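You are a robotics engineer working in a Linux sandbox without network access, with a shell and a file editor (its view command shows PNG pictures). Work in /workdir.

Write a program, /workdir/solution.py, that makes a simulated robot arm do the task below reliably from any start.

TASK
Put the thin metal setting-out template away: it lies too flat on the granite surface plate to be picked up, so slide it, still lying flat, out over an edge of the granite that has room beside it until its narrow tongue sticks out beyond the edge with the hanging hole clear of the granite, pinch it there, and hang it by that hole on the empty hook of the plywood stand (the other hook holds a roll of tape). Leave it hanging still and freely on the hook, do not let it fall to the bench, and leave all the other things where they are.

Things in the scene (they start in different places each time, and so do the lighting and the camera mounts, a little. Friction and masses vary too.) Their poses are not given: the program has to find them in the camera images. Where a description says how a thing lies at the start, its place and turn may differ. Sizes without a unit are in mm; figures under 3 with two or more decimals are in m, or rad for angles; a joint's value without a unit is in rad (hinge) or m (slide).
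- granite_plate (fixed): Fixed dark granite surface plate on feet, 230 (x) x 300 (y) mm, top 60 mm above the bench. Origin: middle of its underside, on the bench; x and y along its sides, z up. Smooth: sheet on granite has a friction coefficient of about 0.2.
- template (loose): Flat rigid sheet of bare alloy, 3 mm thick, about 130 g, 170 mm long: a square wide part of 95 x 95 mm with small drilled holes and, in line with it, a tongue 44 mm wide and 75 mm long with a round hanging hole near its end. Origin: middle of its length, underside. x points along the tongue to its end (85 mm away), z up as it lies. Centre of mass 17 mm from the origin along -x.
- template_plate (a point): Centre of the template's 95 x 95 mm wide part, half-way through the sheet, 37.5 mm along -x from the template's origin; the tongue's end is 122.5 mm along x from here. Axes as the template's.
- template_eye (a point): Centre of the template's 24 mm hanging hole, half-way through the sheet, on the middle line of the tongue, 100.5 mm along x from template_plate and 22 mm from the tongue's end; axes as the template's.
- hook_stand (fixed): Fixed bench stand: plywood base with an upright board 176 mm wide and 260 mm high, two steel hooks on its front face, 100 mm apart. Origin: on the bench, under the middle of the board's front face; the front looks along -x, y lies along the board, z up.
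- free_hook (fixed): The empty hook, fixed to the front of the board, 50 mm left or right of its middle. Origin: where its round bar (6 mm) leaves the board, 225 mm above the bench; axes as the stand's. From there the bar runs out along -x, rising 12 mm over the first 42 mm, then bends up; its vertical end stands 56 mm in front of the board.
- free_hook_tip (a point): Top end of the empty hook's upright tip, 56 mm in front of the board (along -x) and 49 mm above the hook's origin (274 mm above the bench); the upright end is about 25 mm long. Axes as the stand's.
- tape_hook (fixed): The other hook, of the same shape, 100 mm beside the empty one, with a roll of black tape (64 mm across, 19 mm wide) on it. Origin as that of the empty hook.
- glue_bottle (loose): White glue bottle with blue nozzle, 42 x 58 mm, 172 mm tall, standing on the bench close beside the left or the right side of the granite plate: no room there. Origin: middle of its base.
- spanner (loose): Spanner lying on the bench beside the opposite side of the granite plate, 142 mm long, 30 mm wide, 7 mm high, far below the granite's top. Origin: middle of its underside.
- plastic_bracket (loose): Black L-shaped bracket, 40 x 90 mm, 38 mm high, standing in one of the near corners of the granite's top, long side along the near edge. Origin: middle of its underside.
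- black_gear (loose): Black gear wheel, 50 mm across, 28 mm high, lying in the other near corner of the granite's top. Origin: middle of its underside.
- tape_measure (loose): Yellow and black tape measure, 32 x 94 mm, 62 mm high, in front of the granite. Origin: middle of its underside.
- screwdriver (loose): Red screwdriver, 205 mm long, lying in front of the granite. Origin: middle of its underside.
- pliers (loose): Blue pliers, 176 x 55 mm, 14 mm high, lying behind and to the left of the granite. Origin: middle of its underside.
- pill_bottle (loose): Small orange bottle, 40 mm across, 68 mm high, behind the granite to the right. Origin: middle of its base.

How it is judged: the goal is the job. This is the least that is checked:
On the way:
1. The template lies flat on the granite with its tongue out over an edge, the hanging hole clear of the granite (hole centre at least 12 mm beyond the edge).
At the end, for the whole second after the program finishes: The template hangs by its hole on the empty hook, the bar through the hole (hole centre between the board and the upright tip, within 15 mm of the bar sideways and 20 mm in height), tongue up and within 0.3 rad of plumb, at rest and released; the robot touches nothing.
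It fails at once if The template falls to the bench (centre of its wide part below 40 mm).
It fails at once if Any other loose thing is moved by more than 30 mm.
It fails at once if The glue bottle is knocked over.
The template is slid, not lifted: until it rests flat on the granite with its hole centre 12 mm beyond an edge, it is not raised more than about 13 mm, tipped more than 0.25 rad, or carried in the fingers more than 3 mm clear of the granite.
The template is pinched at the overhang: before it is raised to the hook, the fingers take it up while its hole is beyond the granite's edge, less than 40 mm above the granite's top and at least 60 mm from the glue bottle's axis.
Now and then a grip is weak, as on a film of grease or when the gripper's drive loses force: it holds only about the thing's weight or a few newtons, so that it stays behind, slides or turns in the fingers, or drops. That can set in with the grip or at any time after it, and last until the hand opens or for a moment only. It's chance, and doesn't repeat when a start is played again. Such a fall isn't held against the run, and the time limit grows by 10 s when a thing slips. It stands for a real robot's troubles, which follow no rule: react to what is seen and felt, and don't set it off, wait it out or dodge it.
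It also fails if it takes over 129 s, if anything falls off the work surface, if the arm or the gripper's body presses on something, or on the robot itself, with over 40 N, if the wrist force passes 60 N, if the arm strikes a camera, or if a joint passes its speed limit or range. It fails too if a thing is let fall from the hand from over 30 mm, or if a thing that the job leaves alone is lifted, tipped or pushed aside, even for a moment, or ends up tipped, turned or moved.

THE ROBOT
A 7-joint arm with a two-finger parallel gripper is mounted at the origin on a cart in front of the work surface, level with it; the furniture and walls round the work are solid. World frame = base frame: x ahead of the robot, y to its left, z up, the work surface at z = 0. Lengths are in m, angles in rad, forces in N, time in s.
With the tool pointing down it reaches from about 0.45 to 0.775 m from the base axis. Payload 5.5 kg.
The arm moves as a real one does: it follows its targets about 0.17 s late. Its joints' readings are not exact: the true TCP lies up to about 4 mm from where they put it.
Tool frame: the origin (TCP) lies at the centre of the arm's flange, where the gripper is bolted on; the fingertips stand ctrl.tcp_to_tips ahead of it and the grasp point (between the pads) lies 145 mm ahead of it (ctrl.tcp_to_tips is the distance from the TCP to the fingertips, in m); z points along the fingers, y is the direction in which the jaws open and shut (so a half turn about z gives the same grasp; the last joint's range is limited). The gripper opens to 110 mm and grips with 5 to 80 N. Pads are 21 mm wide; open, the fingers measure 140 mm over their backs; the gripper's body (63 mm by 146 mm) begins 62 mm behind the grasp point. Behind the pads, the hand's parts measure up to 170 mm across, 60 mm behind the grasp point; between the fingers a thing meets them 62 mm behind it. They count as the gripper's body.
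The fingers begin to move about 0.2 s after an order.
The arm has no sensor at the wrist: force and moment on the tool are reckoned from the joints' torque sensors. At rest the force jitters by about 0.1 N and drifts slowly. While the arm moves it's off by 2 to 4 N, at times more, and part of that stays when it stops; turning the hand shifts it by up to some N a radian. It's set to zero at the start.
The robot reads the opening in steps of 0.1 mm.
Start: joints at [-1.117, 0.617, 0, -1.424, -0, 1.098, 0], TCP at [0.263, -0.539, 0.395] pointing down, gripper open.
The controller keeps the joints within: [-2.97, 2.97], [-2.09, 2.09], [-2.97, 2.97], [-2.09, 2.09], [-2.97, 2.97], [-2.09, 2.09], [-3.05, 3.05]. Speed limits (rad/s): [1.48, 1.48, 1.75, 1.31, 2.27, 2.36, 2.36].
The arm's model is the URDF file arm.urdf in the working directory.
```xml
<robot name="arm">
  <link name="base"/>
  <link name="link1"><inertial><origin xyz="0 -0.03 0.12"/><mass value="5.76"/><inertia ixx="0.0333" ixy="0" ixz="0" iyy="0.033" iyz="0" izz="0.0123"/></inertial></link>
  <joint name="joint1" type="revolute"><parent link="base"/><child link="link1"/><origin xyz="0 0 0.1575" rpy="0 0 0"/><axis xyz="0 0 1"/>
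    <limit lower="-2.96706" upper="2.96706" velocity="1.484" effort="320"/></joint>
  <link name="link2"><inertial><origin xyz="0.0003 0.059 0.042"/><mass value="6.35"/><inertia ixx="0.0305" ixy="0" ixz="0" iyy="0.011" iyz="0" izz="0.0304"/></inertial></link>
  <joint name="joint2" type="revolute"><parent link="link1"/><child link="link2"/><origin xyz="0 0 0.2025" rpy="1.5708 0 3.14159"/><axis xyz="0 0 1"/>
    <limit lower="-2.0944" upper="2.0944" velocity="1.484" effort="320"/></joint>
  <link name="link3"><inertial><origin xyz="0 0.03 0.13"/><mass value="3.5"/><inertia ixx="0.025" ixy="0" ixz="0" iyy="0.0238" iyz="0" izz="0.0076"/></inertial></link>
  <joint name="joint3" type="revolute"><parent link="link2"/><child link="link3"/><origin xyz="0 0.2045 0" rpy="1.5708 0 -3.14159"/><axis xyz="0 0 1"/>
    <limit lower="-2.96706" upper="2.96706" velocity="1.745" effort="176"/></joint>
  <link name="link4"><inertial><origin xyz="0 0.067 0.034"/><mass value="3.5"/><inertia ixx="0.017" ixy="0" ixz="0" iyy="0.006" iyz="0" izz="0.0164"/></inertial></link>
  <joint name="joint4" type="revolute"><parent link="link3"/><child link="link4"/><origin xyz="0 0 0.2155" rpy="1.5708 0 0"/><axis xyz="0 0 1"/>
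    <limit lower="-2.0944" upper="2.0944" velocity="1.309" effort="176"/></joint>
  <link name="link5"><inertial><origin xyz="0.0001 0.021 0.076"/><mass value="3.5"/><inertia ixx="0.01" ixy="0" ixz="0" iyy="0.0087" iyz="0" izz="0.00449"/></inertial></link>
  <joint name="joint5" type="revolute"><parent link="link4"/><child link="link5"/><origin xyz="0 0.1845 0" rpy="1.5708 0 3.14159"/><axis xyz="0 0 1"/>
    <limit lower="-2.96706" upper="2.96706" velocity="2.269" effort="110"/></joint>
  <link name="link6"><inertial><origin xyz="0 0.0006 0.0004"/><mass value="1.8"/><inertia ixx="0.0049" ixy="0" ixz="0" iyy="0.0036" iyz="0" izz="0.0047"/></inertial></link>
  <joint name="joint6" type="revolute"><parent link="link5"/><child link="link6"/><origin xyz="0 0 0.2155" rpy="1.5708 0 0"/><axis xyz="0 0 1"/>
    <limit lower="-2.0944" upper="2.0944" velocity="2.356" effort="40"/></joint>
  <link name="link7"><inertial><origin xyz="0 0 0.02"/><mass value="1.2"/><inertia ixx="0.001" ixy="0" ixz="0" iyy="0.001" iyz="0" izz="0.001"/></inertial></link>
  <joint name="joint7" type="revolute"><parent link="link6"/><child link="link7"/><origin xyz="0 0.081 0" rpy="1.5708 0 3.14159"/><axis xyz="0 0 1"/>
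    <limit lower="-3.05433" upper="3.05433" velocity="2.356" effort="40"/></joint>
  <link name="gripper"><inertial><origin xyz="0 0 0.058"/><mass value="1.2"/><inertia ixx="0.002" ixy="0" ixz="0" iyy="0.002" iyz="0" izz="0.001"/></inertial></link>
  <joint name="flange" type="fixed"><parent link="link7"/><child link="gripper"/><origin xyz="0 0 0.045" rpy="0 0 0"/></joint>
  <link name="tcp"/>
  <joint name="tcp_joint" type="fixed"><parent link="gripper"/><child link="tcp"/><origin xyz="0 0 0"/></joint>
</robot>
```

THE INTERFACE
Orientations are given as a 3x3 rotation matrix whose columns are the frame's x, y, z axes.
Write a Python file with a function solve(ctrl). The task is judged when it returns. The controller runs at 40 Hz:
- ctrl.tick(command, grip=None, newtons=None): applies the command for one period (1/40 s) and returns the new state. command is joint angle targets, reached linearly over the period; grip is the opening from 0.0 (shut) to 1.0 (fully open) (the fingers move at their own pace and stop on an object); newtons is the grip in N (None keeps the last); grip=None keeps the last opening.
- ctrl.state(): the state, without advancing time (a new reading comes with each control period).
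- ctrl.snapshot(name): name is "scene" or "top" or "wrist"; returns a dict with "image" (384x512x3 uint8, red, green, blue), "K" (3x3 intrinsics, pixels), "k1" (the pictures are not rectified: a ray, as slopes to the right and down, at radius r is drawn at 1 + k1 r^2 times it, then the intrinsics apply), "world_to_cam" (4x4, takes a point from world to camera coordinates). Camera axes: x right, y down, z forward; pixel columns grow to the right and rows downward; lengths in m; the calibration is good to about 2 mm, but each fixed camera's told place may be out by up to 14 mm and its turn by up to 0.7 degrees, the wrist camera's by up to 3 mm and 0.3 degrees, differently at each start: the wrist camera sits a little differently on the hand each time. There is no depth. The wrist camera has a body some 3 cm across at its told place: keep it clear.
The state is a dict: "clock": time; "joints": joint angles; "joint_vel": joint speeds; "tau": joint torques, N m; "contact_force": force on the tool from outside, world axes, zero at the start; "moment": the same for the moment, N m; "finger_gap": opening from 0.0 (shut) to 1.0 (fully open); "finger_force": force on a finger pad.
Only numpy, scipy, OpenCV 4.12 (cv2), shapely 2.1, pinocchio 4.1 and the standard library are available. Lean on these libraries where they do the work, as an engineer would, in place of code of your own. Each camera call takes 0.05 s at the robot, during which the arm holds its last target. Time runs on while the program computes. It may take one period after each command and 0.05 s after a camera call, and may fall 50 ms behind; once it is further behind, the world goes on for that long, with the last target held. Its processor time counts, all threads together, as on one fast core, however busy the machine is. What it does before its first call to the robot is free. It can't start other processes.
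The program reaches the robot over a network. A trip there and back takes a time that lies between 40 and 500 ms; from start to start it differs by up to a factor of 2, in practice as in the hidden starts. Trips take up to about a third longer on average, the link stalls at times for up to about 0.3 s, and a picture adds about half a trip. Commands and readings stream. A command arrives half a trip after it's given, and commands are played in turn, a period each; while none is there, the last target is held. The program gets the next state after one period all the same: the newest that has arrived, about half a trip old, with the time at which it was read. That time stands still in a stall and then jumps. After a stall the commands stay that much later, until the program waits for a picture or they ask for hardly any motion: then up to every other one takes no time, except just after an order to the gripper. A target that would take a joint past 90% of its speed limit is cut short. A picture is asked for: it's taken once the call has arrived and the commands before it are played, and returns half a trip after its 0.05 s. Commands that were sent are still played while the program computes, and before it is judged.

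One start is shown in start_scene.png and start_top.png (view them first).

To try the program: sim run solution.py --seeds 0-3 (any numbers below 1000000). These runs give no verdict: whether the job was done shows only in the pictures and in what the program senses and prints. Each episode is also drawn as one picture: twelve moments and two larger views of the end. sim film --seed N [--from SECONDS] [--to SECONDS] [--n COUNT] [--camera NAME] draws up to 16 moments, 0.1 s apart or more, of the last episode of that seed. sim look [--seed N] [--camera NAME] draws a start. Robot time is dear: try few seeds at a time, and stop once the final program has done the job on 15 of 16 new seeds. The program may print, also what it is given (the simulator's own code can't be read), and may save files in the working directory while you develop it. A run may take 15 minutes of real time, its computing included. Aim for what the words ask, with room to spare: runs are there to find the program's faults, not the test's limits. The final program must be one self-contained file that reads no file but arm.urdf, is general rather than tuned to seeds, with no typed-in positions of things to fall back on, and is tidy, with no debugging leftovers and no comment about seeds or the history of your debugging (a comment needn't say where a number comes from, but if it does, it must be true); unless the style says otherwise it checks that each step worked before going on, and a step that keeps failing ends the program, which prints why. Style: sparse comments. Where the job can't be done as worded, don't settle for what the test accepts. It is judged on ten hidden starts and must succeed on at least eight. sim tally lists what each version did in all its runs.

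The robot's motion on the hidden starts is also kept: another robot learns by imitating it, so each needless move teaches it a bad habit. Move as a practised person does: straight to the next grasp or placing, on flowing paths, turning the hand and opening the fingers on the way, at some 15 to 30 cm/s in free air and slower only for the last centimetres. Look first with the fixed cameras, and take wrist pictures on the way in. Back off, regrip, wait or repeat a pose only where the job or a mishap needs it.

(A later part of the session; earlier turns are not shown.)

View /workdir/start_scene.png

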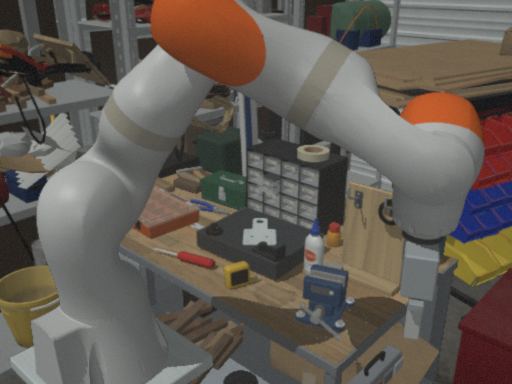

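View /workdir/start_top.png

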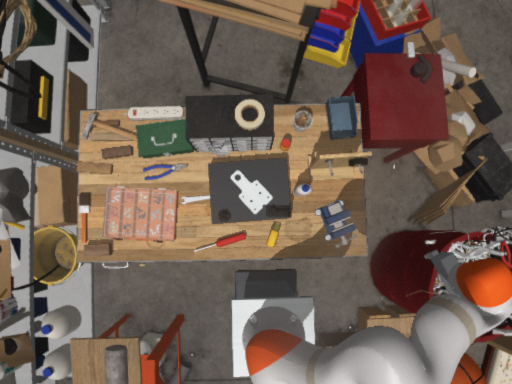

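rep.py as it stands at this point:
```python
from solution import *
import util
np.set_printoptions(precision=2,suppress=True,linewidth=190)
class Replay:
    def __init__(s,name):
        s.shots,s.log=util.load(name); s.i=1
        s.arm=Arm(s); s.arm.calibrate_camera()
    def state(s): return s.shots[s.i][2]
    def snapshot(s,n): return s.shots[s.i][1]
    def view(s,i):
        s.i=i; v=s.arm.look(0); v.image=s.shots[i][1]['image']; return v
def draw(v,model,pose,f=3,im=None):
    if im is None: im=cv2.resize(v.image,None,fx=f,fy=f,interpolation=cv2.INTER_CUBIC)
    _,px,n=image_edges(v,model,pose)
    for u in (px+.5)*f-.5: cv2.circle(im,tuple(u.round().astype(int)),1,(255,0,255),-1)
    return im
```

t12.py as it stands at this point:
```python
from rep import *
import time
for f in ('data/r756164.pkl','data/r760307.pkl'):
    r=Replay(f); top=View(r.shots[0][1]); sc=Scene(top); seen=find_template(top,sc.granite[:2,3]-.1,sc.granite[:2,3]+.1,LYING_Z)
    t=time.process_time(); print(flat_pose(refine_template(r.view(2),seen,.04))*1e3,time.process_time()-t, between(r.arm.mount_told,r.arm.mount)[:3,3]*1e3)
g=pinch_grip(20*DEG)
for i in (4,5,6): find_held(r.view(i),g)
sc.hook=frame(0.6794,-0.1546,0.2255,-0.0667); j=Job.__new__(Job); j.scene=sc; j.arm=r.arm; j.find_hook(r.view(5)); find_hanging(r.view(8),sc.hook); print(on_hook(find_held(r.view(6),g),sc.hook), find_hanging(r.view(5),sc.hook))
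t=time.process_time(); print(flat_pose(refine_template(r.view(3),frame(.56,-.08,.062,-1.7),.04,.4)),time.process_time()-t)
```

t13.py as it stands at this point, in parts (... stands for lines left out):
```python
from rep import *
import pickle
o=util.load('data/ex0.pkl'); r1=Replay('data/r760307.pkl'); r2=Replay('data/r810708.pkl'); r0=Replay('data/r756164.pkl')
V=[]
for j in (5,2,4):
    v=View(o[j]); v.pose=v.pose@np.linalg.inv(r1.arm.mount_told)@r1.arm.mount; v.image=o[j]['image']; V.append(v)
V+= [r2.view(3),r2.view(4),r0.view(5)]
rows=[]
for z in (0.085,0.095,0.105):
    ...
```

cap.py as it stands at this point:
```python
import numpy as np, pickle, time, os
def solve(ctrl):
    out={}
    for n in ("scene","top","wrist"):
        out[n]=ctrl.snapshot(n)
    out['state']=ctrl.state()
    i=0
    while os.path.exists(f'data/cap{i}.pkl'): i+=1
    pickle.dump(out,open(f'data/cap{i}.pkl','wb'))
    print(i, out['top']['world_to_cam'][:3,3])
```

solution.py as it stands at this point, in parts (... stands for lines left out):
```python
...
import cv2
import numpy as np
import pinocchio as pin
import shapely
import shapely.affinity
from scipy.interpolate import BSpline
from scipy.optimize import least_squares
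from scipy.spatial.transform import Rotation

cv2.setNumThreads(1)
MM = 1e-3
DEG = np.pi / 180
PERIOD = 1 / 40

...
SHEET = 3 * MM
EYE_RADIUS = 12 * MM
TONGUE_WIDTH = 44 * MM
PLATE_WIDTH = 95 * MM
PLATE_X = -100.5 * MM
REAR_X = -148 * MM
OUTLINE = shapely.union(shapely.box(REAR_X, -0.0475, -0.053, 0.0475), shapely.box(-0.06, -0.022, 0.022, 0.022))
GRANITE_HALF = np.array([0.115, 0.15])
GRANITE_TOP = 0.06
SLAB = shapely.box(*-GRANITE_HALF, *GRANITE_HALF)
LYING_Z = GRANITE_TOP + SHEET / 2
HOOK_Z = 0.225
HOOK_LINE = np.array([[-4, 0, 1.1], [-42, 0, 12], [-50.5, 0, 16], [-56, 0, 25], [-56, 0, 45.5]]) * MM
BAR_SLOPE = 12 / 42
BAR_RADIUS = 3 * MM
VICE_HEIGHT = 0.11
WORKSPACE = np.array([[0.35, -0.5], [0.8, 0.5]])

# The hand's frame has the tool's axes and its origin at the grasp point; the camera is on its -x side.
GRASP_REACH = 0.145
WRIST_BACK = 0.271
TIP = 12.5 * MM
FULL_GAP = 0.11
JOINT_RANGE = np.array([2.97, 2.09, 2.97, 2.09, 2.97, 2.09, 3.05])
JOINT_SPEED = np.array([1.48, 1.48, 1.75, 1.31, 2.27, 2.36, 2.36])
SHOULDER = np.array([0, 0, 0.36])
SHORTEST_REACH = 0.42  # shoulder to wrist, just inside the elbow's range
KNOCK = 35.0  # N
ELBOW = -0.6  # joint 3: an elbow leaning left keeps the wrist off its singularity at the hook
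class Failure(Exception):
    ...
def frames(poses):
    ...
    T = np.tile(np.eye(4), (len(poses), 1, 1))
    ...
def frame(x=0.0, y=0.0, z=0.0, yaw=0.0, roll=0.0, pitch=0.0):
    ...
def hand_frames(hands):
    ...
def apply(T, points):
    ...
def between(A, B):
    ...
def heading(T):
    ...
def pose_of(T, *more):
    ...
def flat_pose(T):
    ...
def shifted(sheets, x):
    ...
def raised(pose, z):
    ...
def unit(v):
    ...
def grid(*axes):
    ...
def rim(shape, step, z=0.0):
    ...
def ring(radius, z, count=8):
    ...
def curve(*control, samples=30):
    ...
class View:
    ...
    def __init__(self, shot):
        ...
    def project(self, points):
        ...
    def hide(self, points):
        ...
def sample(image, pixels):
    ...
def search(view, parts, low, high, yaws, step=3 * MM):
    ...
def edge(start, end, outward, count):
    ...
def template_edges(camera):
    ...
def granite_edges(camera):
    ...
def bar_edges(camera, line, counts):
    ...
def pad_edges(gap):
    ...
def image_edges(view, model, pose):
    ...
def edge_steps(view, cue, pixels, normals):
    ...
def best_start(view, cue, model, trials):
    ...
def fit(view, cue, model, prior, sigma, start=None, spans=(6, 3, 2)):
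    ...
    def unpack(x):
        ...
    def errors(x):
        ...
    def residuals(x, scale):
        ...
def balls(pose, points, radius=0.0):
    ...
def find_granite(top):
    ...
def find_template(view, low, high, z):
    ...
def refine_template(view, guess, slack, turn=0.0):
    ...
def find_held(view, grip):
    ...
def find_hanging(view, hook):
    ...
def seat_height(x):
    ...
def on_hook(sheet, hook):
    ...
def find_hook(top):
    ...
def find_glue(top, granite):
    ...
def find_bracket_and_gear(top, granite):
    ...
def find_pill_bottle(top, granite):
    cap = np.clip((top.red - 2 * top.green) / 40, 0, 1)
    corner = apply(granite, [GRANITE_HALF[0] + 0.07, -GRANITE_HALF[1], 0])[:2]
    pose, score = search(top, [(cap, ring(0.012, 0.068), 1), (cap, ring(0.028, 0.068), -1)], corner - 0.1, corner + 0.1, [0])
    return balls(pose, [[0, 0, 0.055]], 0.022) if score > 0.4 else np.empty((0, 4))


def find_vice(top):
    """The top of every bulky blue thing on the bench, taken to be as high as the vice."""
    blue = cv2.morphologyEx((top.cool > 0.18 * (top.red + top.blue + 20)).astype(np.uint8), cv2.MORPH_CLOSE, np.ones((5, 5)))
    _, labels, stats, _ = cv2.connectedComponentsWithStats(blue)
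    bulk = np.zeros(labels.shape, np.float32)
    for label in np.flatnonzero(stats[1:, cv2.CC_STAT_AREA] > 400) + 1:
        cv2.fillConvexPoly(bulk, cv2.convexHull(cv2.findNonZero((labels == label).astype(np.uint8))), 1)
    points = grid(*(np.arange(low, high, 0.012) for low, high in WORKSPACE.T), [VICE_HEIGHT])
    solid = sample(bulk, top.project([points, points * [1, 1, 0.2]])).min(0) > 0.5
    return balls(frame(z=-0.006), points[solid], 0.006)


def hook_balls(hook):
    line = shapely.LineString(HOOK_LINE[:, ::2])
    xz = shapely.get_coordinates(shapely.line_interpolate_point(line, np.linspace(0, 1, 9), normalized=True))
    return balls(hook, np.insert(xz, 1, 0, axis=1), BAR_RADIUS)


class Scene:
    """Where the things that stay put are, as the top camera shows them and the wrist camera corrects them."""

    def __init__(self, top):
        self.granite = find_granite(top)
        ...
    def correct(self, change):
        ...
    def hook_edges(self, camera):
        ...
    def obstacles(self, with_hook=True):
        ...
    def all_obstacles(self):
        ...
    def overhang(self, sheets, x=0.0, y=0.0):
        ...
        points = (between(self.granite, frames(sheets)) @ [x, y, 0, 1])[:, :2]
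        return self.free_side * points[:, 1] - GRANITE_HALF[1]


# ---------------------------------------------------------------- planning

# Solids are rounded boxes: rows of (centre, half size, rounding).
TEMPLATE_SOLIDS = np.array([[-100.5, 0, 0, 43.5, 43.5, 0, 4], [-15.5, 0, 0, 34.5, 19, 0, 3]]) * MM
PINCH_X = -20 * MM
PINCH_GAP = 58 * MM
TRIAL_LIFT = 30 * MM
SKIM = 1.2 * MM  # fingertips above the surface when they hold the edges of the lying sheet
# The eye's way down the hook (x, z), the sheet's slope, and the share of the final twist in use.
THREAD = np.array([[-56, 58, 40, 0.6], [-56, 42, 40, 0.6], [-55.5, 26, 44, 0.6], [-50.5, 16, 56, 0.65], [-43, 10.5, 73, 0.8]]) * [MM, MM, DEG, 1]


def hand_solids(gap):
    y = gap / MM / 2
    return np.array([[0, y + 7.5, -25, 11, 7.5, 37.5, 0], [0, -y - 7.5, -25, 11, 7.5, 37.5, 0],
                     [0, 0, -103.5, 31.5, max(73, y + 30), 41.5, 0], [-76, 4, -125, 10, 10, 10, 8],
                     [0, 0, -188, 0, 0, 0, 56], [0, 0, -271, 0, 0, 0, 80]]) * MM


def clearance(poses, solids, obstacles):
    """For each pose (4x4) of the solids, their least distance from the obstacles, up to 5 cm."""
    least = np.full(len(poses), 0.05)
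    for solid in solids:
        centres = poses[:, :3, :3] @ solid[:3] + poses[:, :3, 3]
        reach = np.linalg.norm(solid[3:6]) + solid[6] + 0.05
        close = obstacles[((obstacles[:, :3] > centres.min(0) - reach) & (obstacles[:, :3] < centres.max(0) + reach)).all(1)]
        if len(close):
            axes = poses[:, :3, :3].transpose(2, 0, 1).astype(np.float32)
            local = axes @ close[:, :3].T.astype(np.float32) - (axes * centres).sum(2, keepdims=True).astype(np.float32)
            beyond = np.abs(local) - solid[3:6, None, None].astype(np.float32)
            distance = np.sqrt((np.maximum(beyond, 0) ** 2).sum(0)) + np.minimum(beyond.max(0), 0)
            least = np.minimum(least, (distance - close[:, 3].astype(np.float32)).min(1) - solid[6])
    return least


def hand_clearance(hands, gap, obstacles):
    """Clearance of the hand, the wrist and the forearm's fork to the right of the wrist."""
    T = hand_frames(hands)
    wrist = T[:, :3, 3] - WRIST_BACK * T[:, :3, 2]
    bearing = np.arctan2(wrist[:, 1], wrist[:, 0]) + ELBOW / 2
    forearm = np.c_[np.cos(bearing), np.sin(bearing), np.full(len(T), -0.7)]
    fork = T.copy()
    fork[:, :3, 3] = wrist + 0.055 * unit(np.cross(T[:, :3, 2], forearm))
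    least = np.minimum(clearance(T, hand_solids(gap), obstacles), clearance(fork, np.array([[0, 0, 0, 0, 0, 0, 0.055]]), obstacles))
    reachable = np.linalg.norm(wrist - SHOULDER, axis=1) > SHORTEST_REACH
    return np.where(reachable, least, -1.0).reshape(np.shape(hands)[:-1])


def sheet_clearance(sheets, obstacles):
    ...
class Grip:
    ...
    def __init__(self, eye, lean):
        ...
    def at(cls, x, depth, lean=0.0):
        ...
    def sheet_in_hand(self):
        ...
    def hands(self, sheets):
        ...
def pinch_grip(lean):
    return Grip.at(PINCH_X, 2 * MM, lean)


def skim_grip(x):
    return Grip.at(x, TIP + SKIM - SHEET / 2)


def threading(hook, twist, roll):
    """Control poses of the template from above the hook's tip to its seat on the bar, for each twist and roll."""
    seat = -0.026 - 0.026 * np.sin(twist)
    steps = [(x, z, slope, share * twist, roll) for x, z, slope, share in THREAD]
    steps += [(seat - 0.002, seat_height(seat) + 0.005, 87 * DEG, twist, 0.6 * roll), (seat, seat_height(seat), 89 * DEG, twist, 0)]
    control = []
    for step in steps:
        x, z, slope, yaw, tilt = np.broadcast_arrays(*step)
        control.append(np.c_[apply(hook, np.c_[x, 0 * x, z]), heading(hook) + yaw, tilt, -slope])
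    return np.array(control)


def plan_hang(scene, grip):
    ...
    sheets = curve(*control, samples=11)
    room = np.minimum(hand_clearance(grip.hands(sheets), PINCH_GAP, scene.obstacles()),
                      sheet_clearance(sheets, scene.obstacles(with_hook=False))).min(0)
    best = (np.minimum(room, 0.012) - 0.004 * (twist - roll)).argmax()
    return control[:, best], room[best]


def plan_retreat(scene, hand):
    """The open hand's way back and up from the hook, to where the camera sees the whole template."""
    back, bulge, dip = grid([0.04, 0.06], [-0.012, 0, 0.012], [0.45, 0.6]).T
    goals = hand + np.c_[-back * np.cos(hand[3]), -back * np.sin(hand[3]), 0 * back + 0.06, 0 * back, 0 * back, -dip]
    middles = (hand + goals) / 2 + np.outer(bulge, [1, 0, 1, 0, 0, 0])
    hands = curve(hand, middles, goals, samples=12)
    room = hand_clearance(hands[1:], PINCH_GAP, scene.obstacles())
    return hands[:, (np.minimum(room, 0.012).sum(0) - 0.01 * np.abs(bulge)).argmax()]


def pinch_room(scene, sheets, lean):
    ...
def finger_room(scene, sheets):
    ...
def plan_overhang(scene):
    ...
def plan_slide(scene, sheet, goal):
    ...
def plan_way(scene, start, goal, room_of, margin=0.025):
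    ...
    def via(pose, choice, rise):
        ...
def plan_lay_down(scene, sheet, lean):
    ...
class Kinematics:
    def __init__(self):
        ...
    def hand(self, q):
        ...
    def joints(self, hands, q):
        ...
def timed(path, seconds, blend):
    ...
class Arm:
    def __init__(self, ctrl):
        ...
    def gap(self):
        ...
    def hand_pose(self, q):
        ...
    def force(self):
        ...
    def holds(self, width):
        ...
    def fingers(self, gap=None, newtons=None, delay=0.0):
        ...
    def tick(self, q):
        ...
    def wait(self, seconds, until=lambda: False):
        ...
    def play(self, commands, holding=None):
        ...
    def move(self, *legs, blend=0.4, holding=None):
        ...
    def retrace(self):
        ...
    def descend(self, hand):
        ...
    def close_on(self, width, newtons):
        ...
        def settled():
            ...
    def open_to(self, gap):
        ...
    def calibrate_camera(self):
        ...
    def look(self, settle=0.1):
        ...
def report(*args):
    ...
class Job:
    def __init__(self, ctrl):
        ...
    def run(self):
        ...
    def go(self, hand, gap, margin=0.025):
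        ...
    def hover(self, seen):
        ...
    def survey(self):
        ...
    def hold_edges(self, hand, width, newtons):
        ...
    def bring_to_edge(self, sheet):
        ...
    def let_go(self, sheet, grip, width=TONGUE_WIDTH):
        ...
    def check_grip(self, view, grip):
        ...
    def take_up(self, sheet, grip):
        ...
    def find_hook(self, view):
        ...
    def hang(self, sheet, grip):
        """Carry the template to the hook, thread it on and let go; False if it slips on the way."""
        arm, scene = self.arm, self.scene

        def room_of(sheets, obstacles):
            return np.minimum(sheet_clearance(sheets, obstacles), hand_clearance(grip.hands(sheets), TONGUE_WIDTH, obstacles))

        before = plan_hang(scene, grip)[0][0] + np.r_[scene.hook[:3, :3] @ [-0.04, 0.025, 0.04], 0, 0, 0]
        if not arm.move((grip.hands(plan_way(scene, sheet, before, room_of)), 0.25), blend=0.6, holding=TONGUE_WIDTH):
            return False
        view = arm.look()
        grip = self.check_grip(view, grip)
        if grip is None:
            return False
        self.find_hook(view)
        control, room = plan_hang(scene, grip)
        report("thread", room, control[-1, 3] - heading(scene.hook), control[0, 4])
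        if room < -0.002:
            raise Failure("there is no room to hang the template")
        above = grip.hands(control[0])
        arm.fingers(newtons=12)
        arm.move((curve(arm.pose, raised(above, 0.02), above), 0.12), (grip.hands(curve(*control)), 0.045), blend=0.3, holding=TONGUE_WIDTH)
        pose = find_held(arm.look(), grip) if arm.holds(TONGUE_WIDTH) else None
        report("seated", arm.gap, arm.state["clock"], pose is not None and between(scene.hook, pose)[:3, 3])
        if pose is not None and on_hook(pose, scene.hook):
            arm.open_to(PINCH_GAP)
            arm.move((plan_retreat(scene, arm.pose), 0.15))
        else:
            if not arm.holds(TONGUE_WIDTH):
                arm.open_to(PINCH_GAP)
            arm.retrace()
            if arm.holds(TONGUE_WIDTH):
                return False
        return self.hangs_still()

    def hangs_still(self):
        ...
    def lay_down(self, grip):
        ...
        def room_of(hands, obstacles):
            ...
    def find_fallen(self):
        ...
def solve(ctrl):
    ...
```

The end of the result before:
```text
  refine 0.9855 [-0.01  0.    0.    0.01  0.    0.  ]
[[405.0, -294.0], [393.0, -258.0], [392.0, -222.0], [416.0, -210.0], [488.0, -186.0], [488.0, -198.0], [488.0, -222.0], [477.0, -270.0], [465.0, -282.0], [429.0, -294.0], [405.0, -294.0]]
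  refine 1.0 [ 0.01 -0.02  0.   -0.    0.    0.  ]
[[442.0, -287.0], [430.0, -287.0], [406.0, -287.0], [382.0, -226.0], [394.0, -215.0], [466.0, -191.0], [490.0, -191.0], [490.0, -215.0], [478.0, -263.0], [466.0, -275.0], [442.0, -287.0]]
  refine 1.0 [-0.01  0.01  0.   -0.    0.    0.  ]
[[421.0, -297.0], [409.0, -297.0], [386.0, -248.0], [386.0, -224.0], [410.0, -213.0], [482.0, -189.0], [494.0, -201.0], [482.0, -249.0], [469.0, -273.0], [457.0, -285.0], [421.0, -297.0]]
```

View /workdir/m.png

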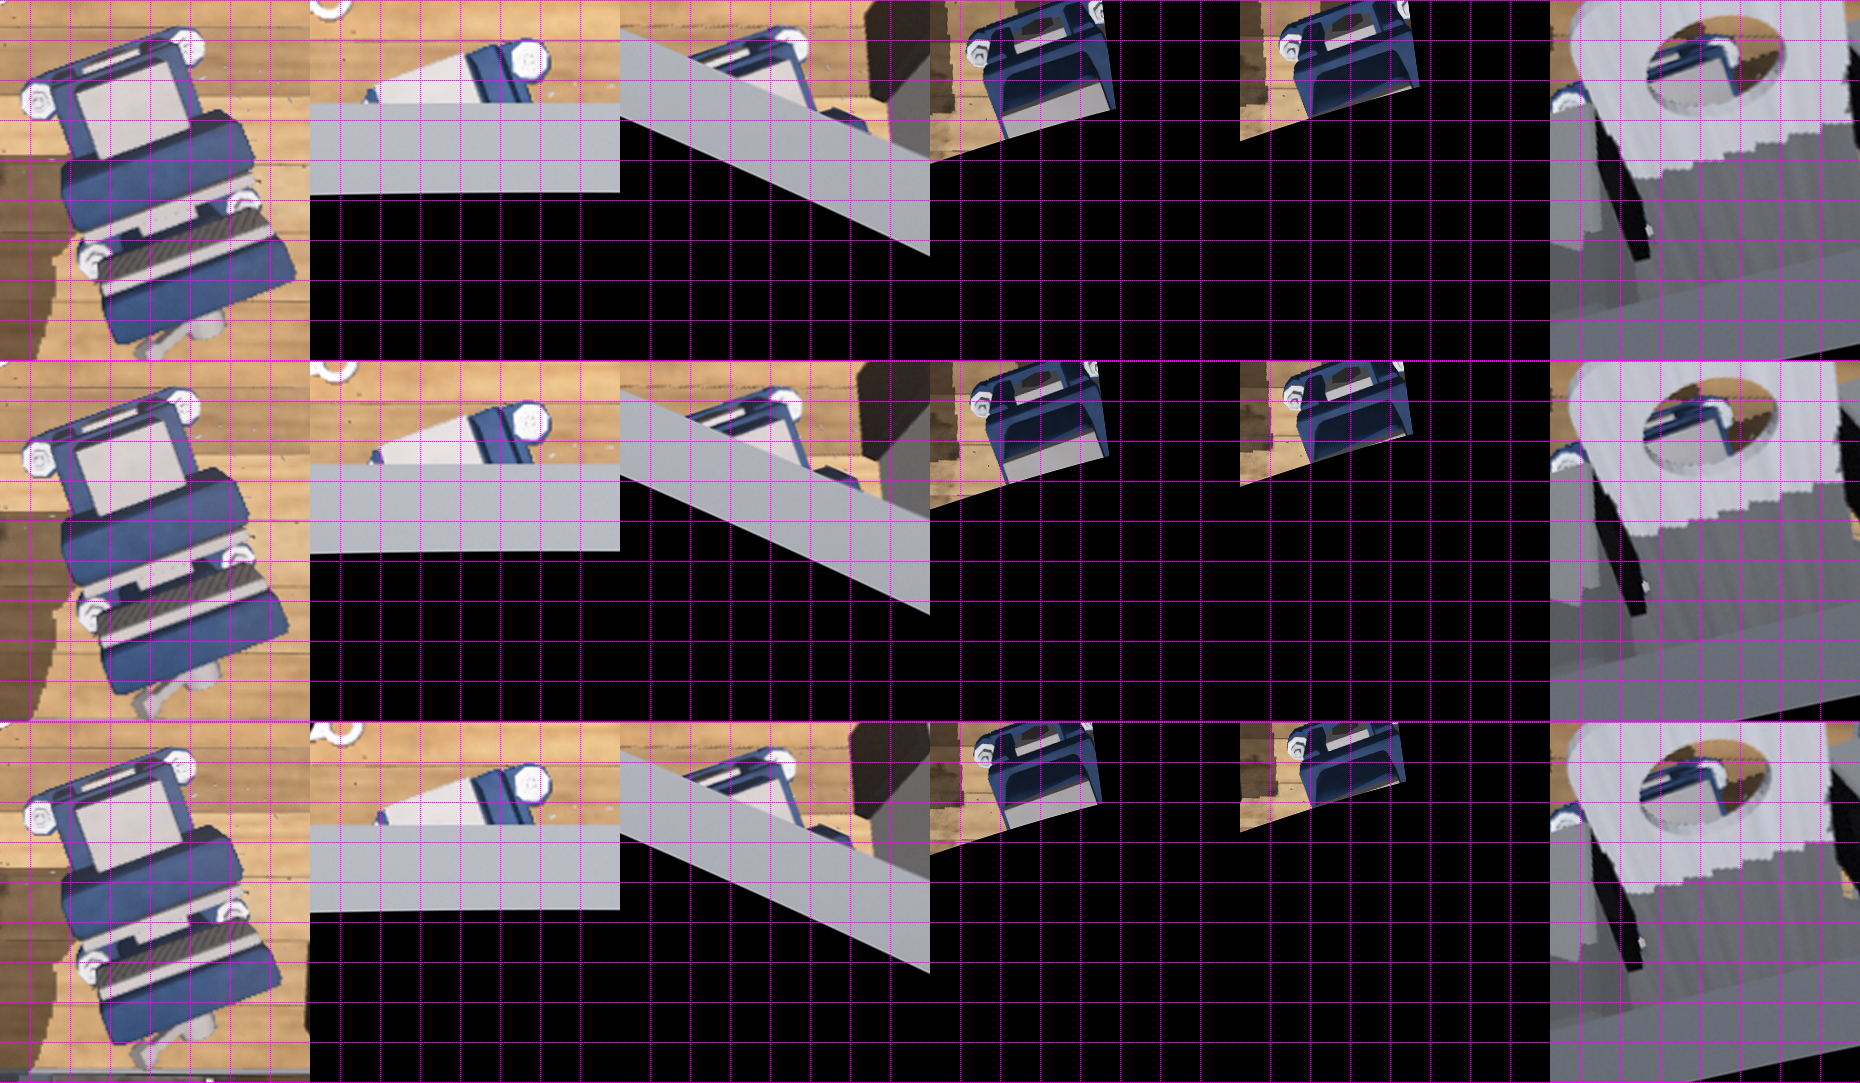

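```bash
cd /workdir; python - <<'E'
s=open('solution.py').read()
def rep(a,b):
    global s
    assert s.count(a)==1,(s.count(a),a)
    s=s.replace(a,b)
def block(a,b,new):
    global s
    i=s.index(a); j=s.index(b,i) if b else len(s)
    s=s[:i]+new+s[j:]
rep("VICE_HEIGHT = 0.11","VICE_HEIGHT = 0.107")
block("def find_vice","def hook_balls",'''def find_vice(top):
    """The top of every bulky blue thing on the bench, with its steel parts, taken to be as high as the vice."""
    def round_brush(size):
        return cv2.getStructuringElement(cv2.MORPH_ELLIPSE, (size, size))

    blue = cv2.morphologyEx((top.cool > 0.18 * (top.red + top.blue + 20)).astype(np.uint8), cv2.MORPH_CLOSE, round_brush(7))
    _, labels, stats, _ = cv2.connectedComponentsWithStats(blue)
    blue = np.isin(labels, np.flatnonzero(stats[1:, cv2.CC_STAT_AREA] > 400) + 1).astype(np.uint8)
    bulk = cv2.morphologyEx(cv2.dilate(blue, round_brush(19)) * (top.wood < 0.6), cv2.MORPH_OPEN, round_brush(7)).astype(np.float32)
    xs, ys = (np.arange(low, high, 0.004) for low, high in WORKSPACE.T)
    points = grid(xs, ys, [VICE_HEIGHT]).reshape(len(xs), len(ys), 3)
    solid = (sample(bulk, top.project([points, points * [1, 1, 0.4]])).min(0) > 0.3).astype(np.uint8)
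    keep = solid > cv2.erode(solid, round_brush(3))
    keep[::4, ::4] = solid[::4, ::4]
    return balls(np.eye(4), points[keep])


''')
block("# The eye's way down","def hand_solids",'''

''')
block("def threading","def plan_retreat",'''def threading(hook, twist, roll, lag):
    """Control poses of the template from above the hook's tip to its seat on the bar.

    Twist turns it about the upright, roll swings its wide part sideways, and lag delays its swing down to plumb.
    """
    seat = -26 - 26 * np.sin(twist)
    rest = seat_height(seat * MM) / MM
    steps = [(-56, 58, 40, 0.7, 1), (-56, 42, 40, 0.7, 1), (-55.5, 27, 44, 0.7, 1), (-50.5, 18, 56 - 6 * lag, 0.8, 1),
             (-43, 14.5, 72 - 16 * lag, 0.9, 1), (seat - 3, rest + 13, 83 - 19 * lag, 1, 1),
             (seat, rest + 10, 88 - 6 * lag, 1, 0.5), (seat, rest, 89, 1, 0)]
    control = []
    for x, z, slope, twist_share, roll_share in steps:
        x, z, slope, yaw, tilt = np.broadcast_arrays(x * MM, z * MM, slope * DEG, twist_share * twist, roll_share * roll)
        control.append(np.c_[apply(hook, np.c_[x, 0 * x, z]), heading(hook) + yaw, tilt, -slope])
    return np.array(control)


def plan_hang(scene, grip):
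    """The plainest threading that keeps clear and in reach, and its clearance."""
    best = None
    for rolls, lags in ([0], [0]), ([-20, -10, 0, 10], [0, 0.5, 1]):
        twist, roll, lag = grid(np.arange(-8, 33, 4) * DEG, np.array(rolls) * DEG, lags).T
        control = threading(scene.hook, twist, roll, lag)
        sheets = curve(*control, samples=25)
        room = np.minimum(hand_clearance(grip.hands(sheets[::2]), PINCH_GAP, scene.obstacles()).min(0),
                          sheet_clearance(sheets, scene.obstacles(with_hook=False)).min(0) + 0.002)
        best = (np.minimum(room, 0.012) - 0.003 * (np.abs(twist) + np.abs(roll)) - 0.0005 * lag).argmax()
        if room[best] > 0.01:
            break
    report("  hang", grip.lean / DEG, twist[best] / DEG, roll[best] / DEG, lag[best], room[best])
    return control[:, best], room[best]


''')
rep('''        before = plan_hang(scene, grip)[0][0] + np.r_[scene.hook[:3, :3] @ [-0.04, 0.025, 0.04], 0, 0, 0]
''','''        before = np.r_[apply(scene.hook, [-0.102, 0.02, 0.095]), heading(scene.hook), 0, -grip.lean - 20 * DEG]
''')
rep('''        self.find_hook(view)
''','''        view.hide(apply(view.hand @ grip.sheet_in_hand(), grid([-0.05, 0.023], [-0.023, 0.023], [0])))
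        self.find_hook(view)
''')
rep("TEMPLATE_SOLIDS = np.array([[-100.5, 0, 0, 43.5, 43.5, 0, 4], [-15.5, 0, 0, 34.5, 19, 0, 3]]) * MM","TEMPLATE_SOLIDS = np.array([[-100.5, 0, 0, 44.5, 44.5, 0, 3], [-15.5, 0, 0, 34.5, 19, 0, 3]]) * MM")
open('solution.py','w').write(s)
E
cat > t14.py <<'E'
from rep import *
import time,solution
for f in ('data/r756164.pkl','data/r760307.pkl','data/r810708.pkl'):
    r=Replay(f); top=View(r.shots[0][1]); sc=Scene(top); seen=find_template(top,sc.granite[:2,3]-.1,sc.granite[:2,3]+.1,LYING_Z); P=refine_template(r.view(2),seen,.04); sc.correct(frames(flat_pose(P))[0]@np.linalg.inv(seen))
    c=sc.clutter; c=c[(np.abs(c[:,2]-.107)<.003)&(c[:,0]<.6)]; print(len(c),len(sc.clutter),(np.array(shapely.MultiPoint(c[:,:2]).convex_hull.exterior.coords)*1e3).round().astype(int).tolist())
    t=time.process_time(); print(plan_overhang(sc),time.process_time()-t)
ims=[]
for i in range(12):
    d=util.load(f'data/cap{i}.pkl'); top=View(d['top']); V=find_vice(top)
    im=cv2.resize(d['top']['image'],None,fx=5,fy=5,interpolation=cv2.INTER_CUBIC)
    for u in (top.project(V[:,:3])+.5)*5-.5: cv2.circle(im,tuple(u.round().astype(int)),1,(255,0,255),-1)
    ims.append(im[850:1300,1400:1850])
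util.save('m.png',np.vstack([np.hstack(ims[i:i+4]) for i in range(0,12,4)]))
E
python t14.py
```

View /workdir/m.png

```text
  refine 0.9855 [-0.01  0.    0.    0.01  0.    0.  ]
145 216 [[409, -302], [405, -298], [401, -290], [393, -274], [384, -250], [372, -207], [376, -203], [472, -166], [476, -166], [480, -166], [484, -166], [488, -170], [492, -178], [504, -214], [504, -218], [504, -242], [500, -250], [477, -278], [473, -282], [417, -302], [409, -302]]
  hang 0.0 16.0 0.0 0.0 0.0032
  hang 10.0 16.0 0.0 0.0 0.0032
  hang 20.0 8.0 0.0 0.0 0.0029
(array([0.61, 0.26, 0.06, 1.45, 0.  , 0.  ]), np.float64(0.3490658503988659)) 2.722223294
  refine 1.0 [ 0.01 -0.02  0.   -0.    0.    0.  ]
145 216 [[422, -299], [414, -299], [410, -299], [402, -291], [398, -283], [378, -222], [374, -202], [378, -198], [470, -167], [486, -167], [490, -171], [494, -179], [498, -191], [506, -219], [506, -223], [502, -251], [498, -255], [466, -283], [422, -299]]
  hang 0.0 16.0 0.0 0.0 0.0102
  hang 10.0 8.0 0.0 0.0 0.0125
  hang 20.0 0.0 0.0 0.0 0.0133
(array([ 0.54, -0.1 ,  0.06, -1.92,  0.  ,  0.  ]), np.float64(0.3490658503988659)) 0.04623141499999939
  refine 1.0 [-0.01  0.01  0.   -0.    0.    0.  ]
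143 214 [[421, -301], [417, -301], [409, -301], [401, -292], [393, -276], [382, -248], [374, -216], [374, -212], [374, -204], [378, -200], [474, -169], [478, -169], [486, -169], [490, -173], [494, -181], [498, -193], [502, -205], [506, -221], [502, -253], [477, -277], [469, -285], [421, -301]]
  hang 0.0 4.0 0.0 0.0 0.0119
  hang 10.0 0.0 0.0 0.0 0.015
  hang 20.0 0.0 0.0 0.0 0.0133
(array([ 0.58, -0.16,  0.06, -1.48,  0.  ,  0.  ]), np.float64(0.0)) 0.051995076999999945
```

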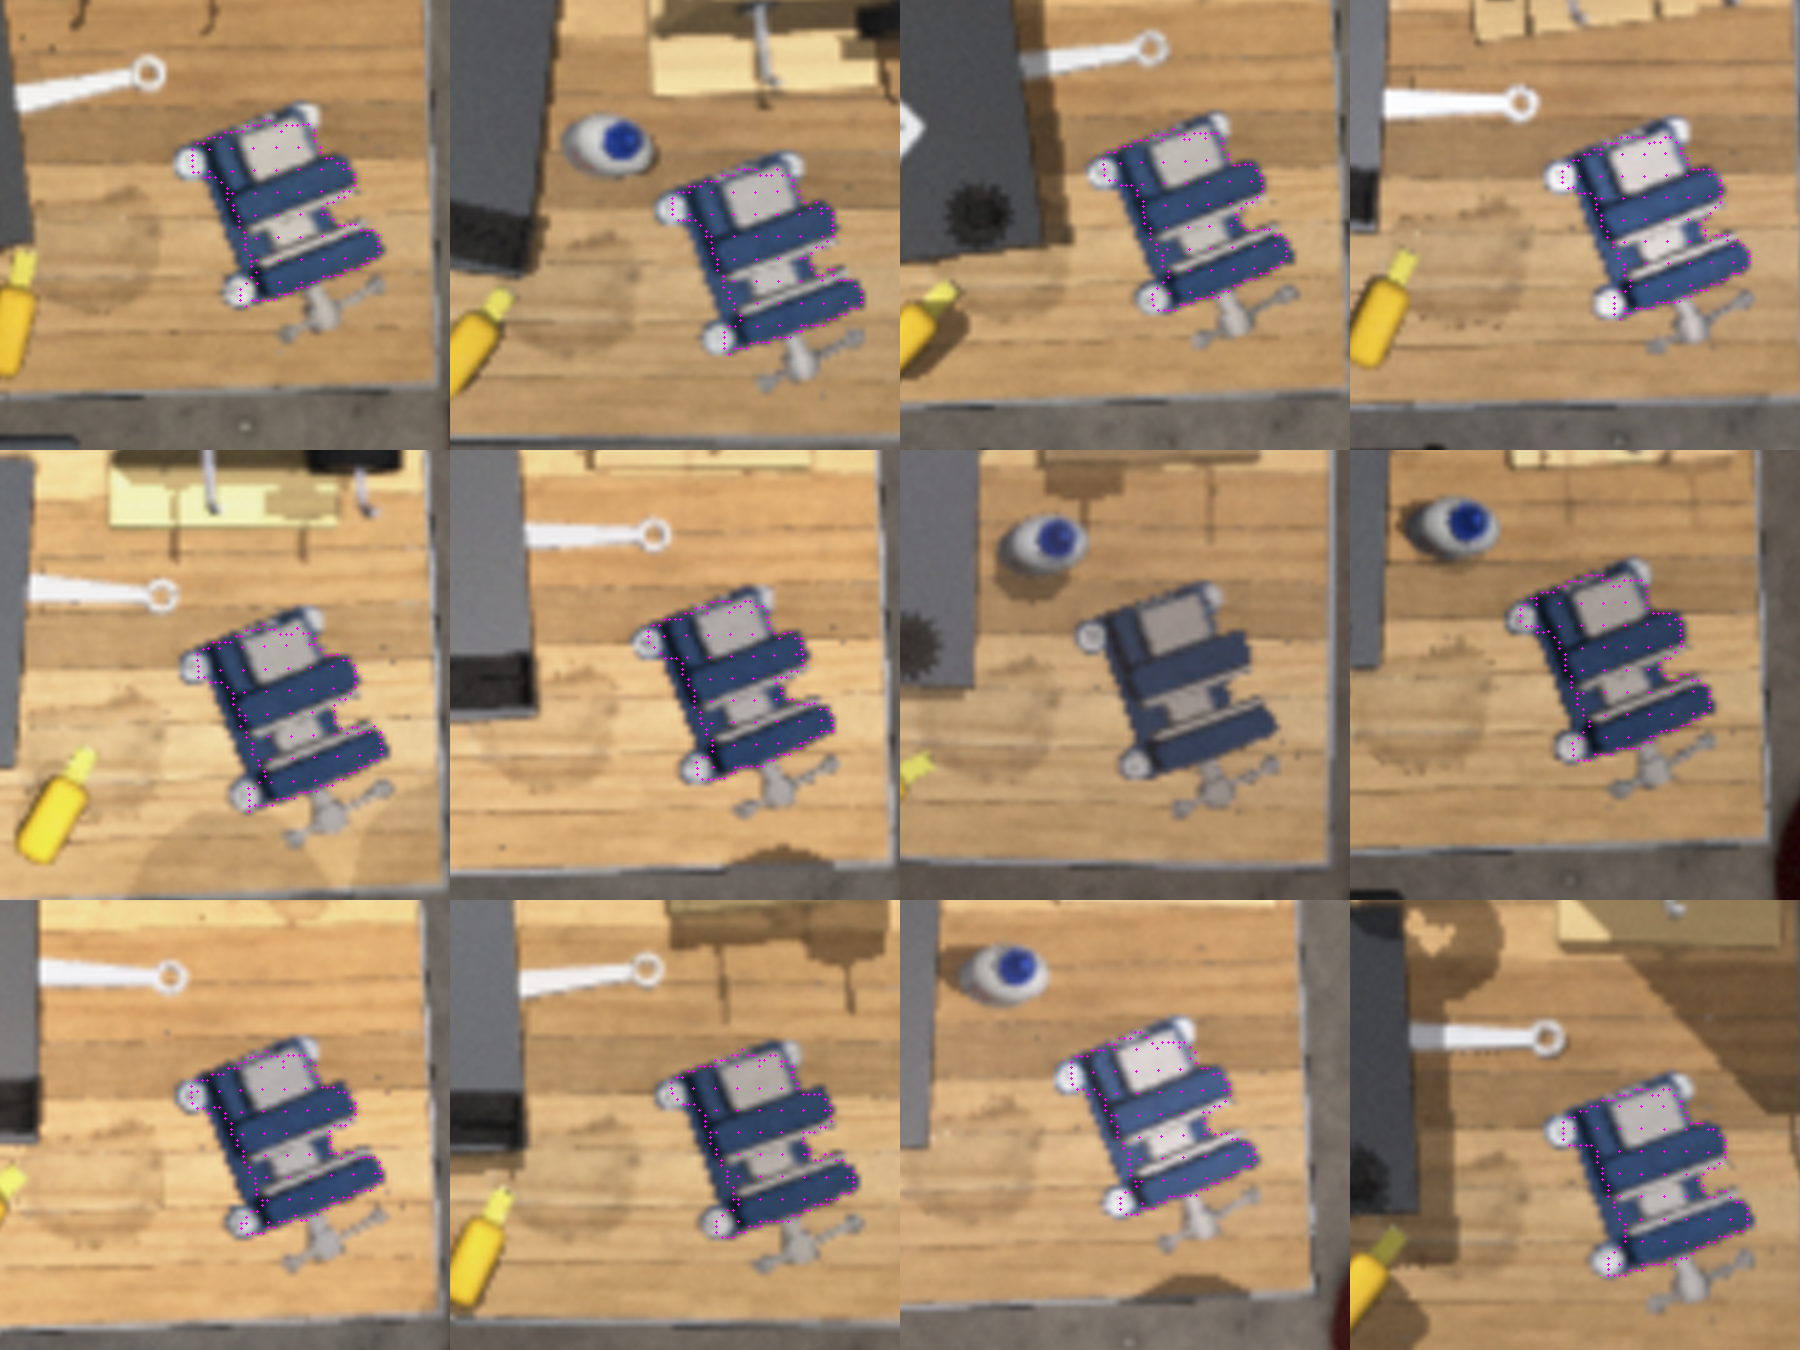

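```bash
cd /workdir; python - <<'E'
s=open('solution.py').read()
def rep(a,b):
    global s
    assert s.count(a)==1,(s.count(a),a)
    s=s.replace(a,b)
def block(a,b,new):
    global s
    i=s.index(a); j=s.index(b,i) if b else len(s)
    s=s[:i]+new+s[j:]
rep("VICE_HEIGHT = 0.107\n","")
block("def find_vice","def hook_balls",'''def find_vice(top):
    """The bench vice's anvil, body and jaws as obstacles; its frame is at the rear edge of the anvil."""
    blue = np.clip((top.cool / (top.red + top.blue + 20) - 0.04) / 0.16, 0, 1)
    steel = (1 - top.wood) * (1 - blue) * np.minimum(top.grey / 130, 1)
    parts = [(steel, rim(shapely.box(-0.031, -0.02, -0.003, 0.02), 0.012, 0.105), 1),
             (steel, grid([0.003, -0.039], np.linspace(-0.018, 0.018, 4), [0.105]), -0.5),
             (blue, grid([-0.042, -0.055, -0.104, -0.116], np.linspace(-0.04, 0.04, 5), [0.1]), 1),
             (top.wood, grid([-0.045, -0.06, -0.1, -0.115], [-0.05], [0.1]), 0.5)]
    pose, _ = search(top, parts, *WORKSPACE, np.arange(-np.pi, np.pi, 0.15), 5 * MM)
    yaws = heading(pose) + np.arange(-0.15, 0.16, 0.03)
    pose, score = search(top, parts, pose[:2, 3] - 0.012, pose[:2, 3] + 0.012, yaws, 1.5 * MM)
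    report("vice", float(score), flat_pose(pose))
    blocks = ((-0.034, -0.024, 0, 0.024), 0.006, 0.106), ((-0.034, -0.036, 0, 0.036), 0.012, 0.085), ((-0.125, -0.044, -0.04, 0.044), 0.012, 0.11)
    return np.vstack([balls(pose, rim(shapely.box(*corners), step, z)) for corners, step, z in blocks]) if score > 1.3 else np.empty((0, 4))


''')
block("def clearance","def hand_clearance",'''def clearance(poses, solids, obstacles, enough=0.05):
    """For each pose (4x4) of the solids, their least distance from the obstacles, up to `enough`."""
    least = np.full(len(poses), enough)
    tree = cKDTree(obstacles[:, :3])
    for solid in solids:
        centres = poses[:, :3, :3] @ solid[:3] + poses[:, :3, 3]
        reach = np.linalg.norm(solid[3:6]) + solid[6] + obstacles[:, 3].max() + enough
        pairs = cKDTree(centres).sparse_distance_matrix(tree, reach, output_type="ndarray")
        i, j = pairs["i"], pairs["j"]
        beyond = np.abs(np.einsum("nk,nkl->nl", obstacles[j, :3] - centres[i], poses[i, :3, :3])) - solid[3:6]
        distance = np.linalg.norm(np.maximum(beyond, 0), axis=1) + np.minimum(beyond.max(1, initial=-1), 0)
        np.minimum.at(least, i, distance - obstacles[j, 3] - solid[6])
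    return least


''')
open('alt.py','w').write(s.replace("from scipy.spatial.transform","from scipy.spatial import cKDTree\nfrom scipy.spatial.transform"))
block("def clearance","def hand_clearance",'''def clearance(poses, solids, obstacles):
    """For each pose (4x4) of the solids, their least distance from the obstacles, up to AMPLE."""
    least = np.full(len(poses), AMPLE, np.float32)
    poses, obstacles = poses.astype(np.float32), obstacles.astype(np.float32)
    for first in range(0, len(poses), 128):
        turns, places, room = poses[first:first + 128, :3, :3], poses[first:first + 128, :3, 3], least[first:first + 128]
        for solid in solids.astype(np.float32):
            centres, extents = turns @ solid[:3] + places, np.abs(turns) @ solid[3:6] + solid[6] + AMPLE
            close = obstacles[((obstacles[:, :3] + obstacles[:, 3:] > (centres - extents).min(0))
                               & (obstacles[:, :3] - obstacles[:, 3:] < (centres + extents).max(0))).all(1)]
            if len(close):
                axes = turns.transpose(2, 0, 1)
                beyond = np.abs(axes @ close[:, :3].T - (axes * centres).sum(2, keepdims=True)) - solid[3:6, None, None]
                distance = np.sqrt((np.maximum(beyond, 0) ** 2).sum(0)) + np.minimum(beyond.max(0), 0)
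                np.minimum(room, (distance - close[:, 3]).min(1) - solid[6], out=room)
    return least


''')
rep("PINCH_X = -20 * MM\n","AMPLE = 0.045\nPINCH_X = -20 * MM\n")
open('solution.py','w').write(s)
E
sed -i 's/-.107)<.003/-.106)<.002/' t14.py; python t14.py
```

View /workdir/m.png

```text
vice 2.2281 [ 0.51 -0.23  0.    0.37  0.    0.  ]
  refine 0.9855 [-0.01  0.    0.    0.01  0.    0.  ]
28 146 [[480, -257], [477, -254], [470, -238], [462, -215], [465, -212], [487, -203], [493, -201], [499, -218], [510, -246], [503, -249], [480, -257]]
  hang 0.0 16.0 0.0 1.0 0.0052
  hang 10.0 16.0 0.0 1.0 0.0052
  hang 20.0 16.0 0.0 1.0 0.0052
(array([0.61, 0.26, 0.06, 1.45, 0.  , 0.  ]), np.float64(0.3490658503988659)) 0.2836022109999998
vice 2.1407 [ 0.49 -0.21  0.    0.37  0.    0.  ]
  refine 1.0 [ 0.01 -0.02  0.   -0.    0.    0.  ]
28 146 [[482, -254], [478, -251], [476, -246], [465, -218], [463, -212], [466, -209], [478, -204], [494, -198], [499, -209], [507, -232], [509, -237], [511, -243], [510, -244], [504, -246], [493, -250], [482, -254]]
  hang 0.0 16.0 0.0 0.0 0.0116
  hang 10.0 8.0 0.0 0.0 0.0125
  hang 20.0 0.0 0.0 0.0 0.0133
(array([ 0.54, -0.1 ,  0.06, -1.92,  0.  ,  0.  ]), np.float64(0.3490658503988659)) 0.039769638999999746
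vice 2.1978 [ 0.51 -0.22  0.    0.37  0.    0.  ]
  refine 1.0 [-0.01  0.01  0.   -0.    0.    0.  ]
28 146 [[480, -258], [477, -255], [468, -233], [462, -216], [465, -213], [476, -208], [481, -206], [493, -202], [497, -213], [510, -247], [508, -248], [502, -250], [485, -256], [480, -258]]
  hang 0.0 12.0 0.0 0.0 0.0127
  hang 10.0 0.0 0.0 0.0 0.015
  hang 20.0 0.0 0.0 0.0 0.0133
(array([ 0.54, -0.18,  0.06, -1.93,  0.  ,  0.  ]), np.float64(0.17453292519943295)) 0.036241680000000276
vice 2.1397 [ 0.49 -0.21  0.    0.37  0.    0.  ]
vice 2.2243 [ 0.51 -0.23  0.    0.37  0.    0.  ]
vice 2.1991 [ 0.51 -0.22  0.    0.37  0.    0.  ]
vice 2.2098 [ 0.51 -0.24  0.    0.34  0.    0.  ]
vice 2.1353 [ 0.49 -0.22  0.    0.37  0.    0.  ]
vice 2.1436 [ 0.5  -0.23  0.    0.31  0.    0.  ]
vice 1.9169 [ 0.51 -0.23  0.    0.34  0.    0.  ]
vice 2.1893 [ 0.51 -0.23  0.    0.37  0.    0.  ]
vice 2.1784 [ 0.5  -0.23  0.    0.37  0.    0.  ]
vice 2.2034 [ 0.52 -0.22  0.    0.34  0.    0.  ]
vice 2.1045 [ 0.5  -0.22  0.    0.37  0.    0.  ]
vice 2.2122 [ 0.49 -0.23  0.    0.34  0.    0.  ]
```

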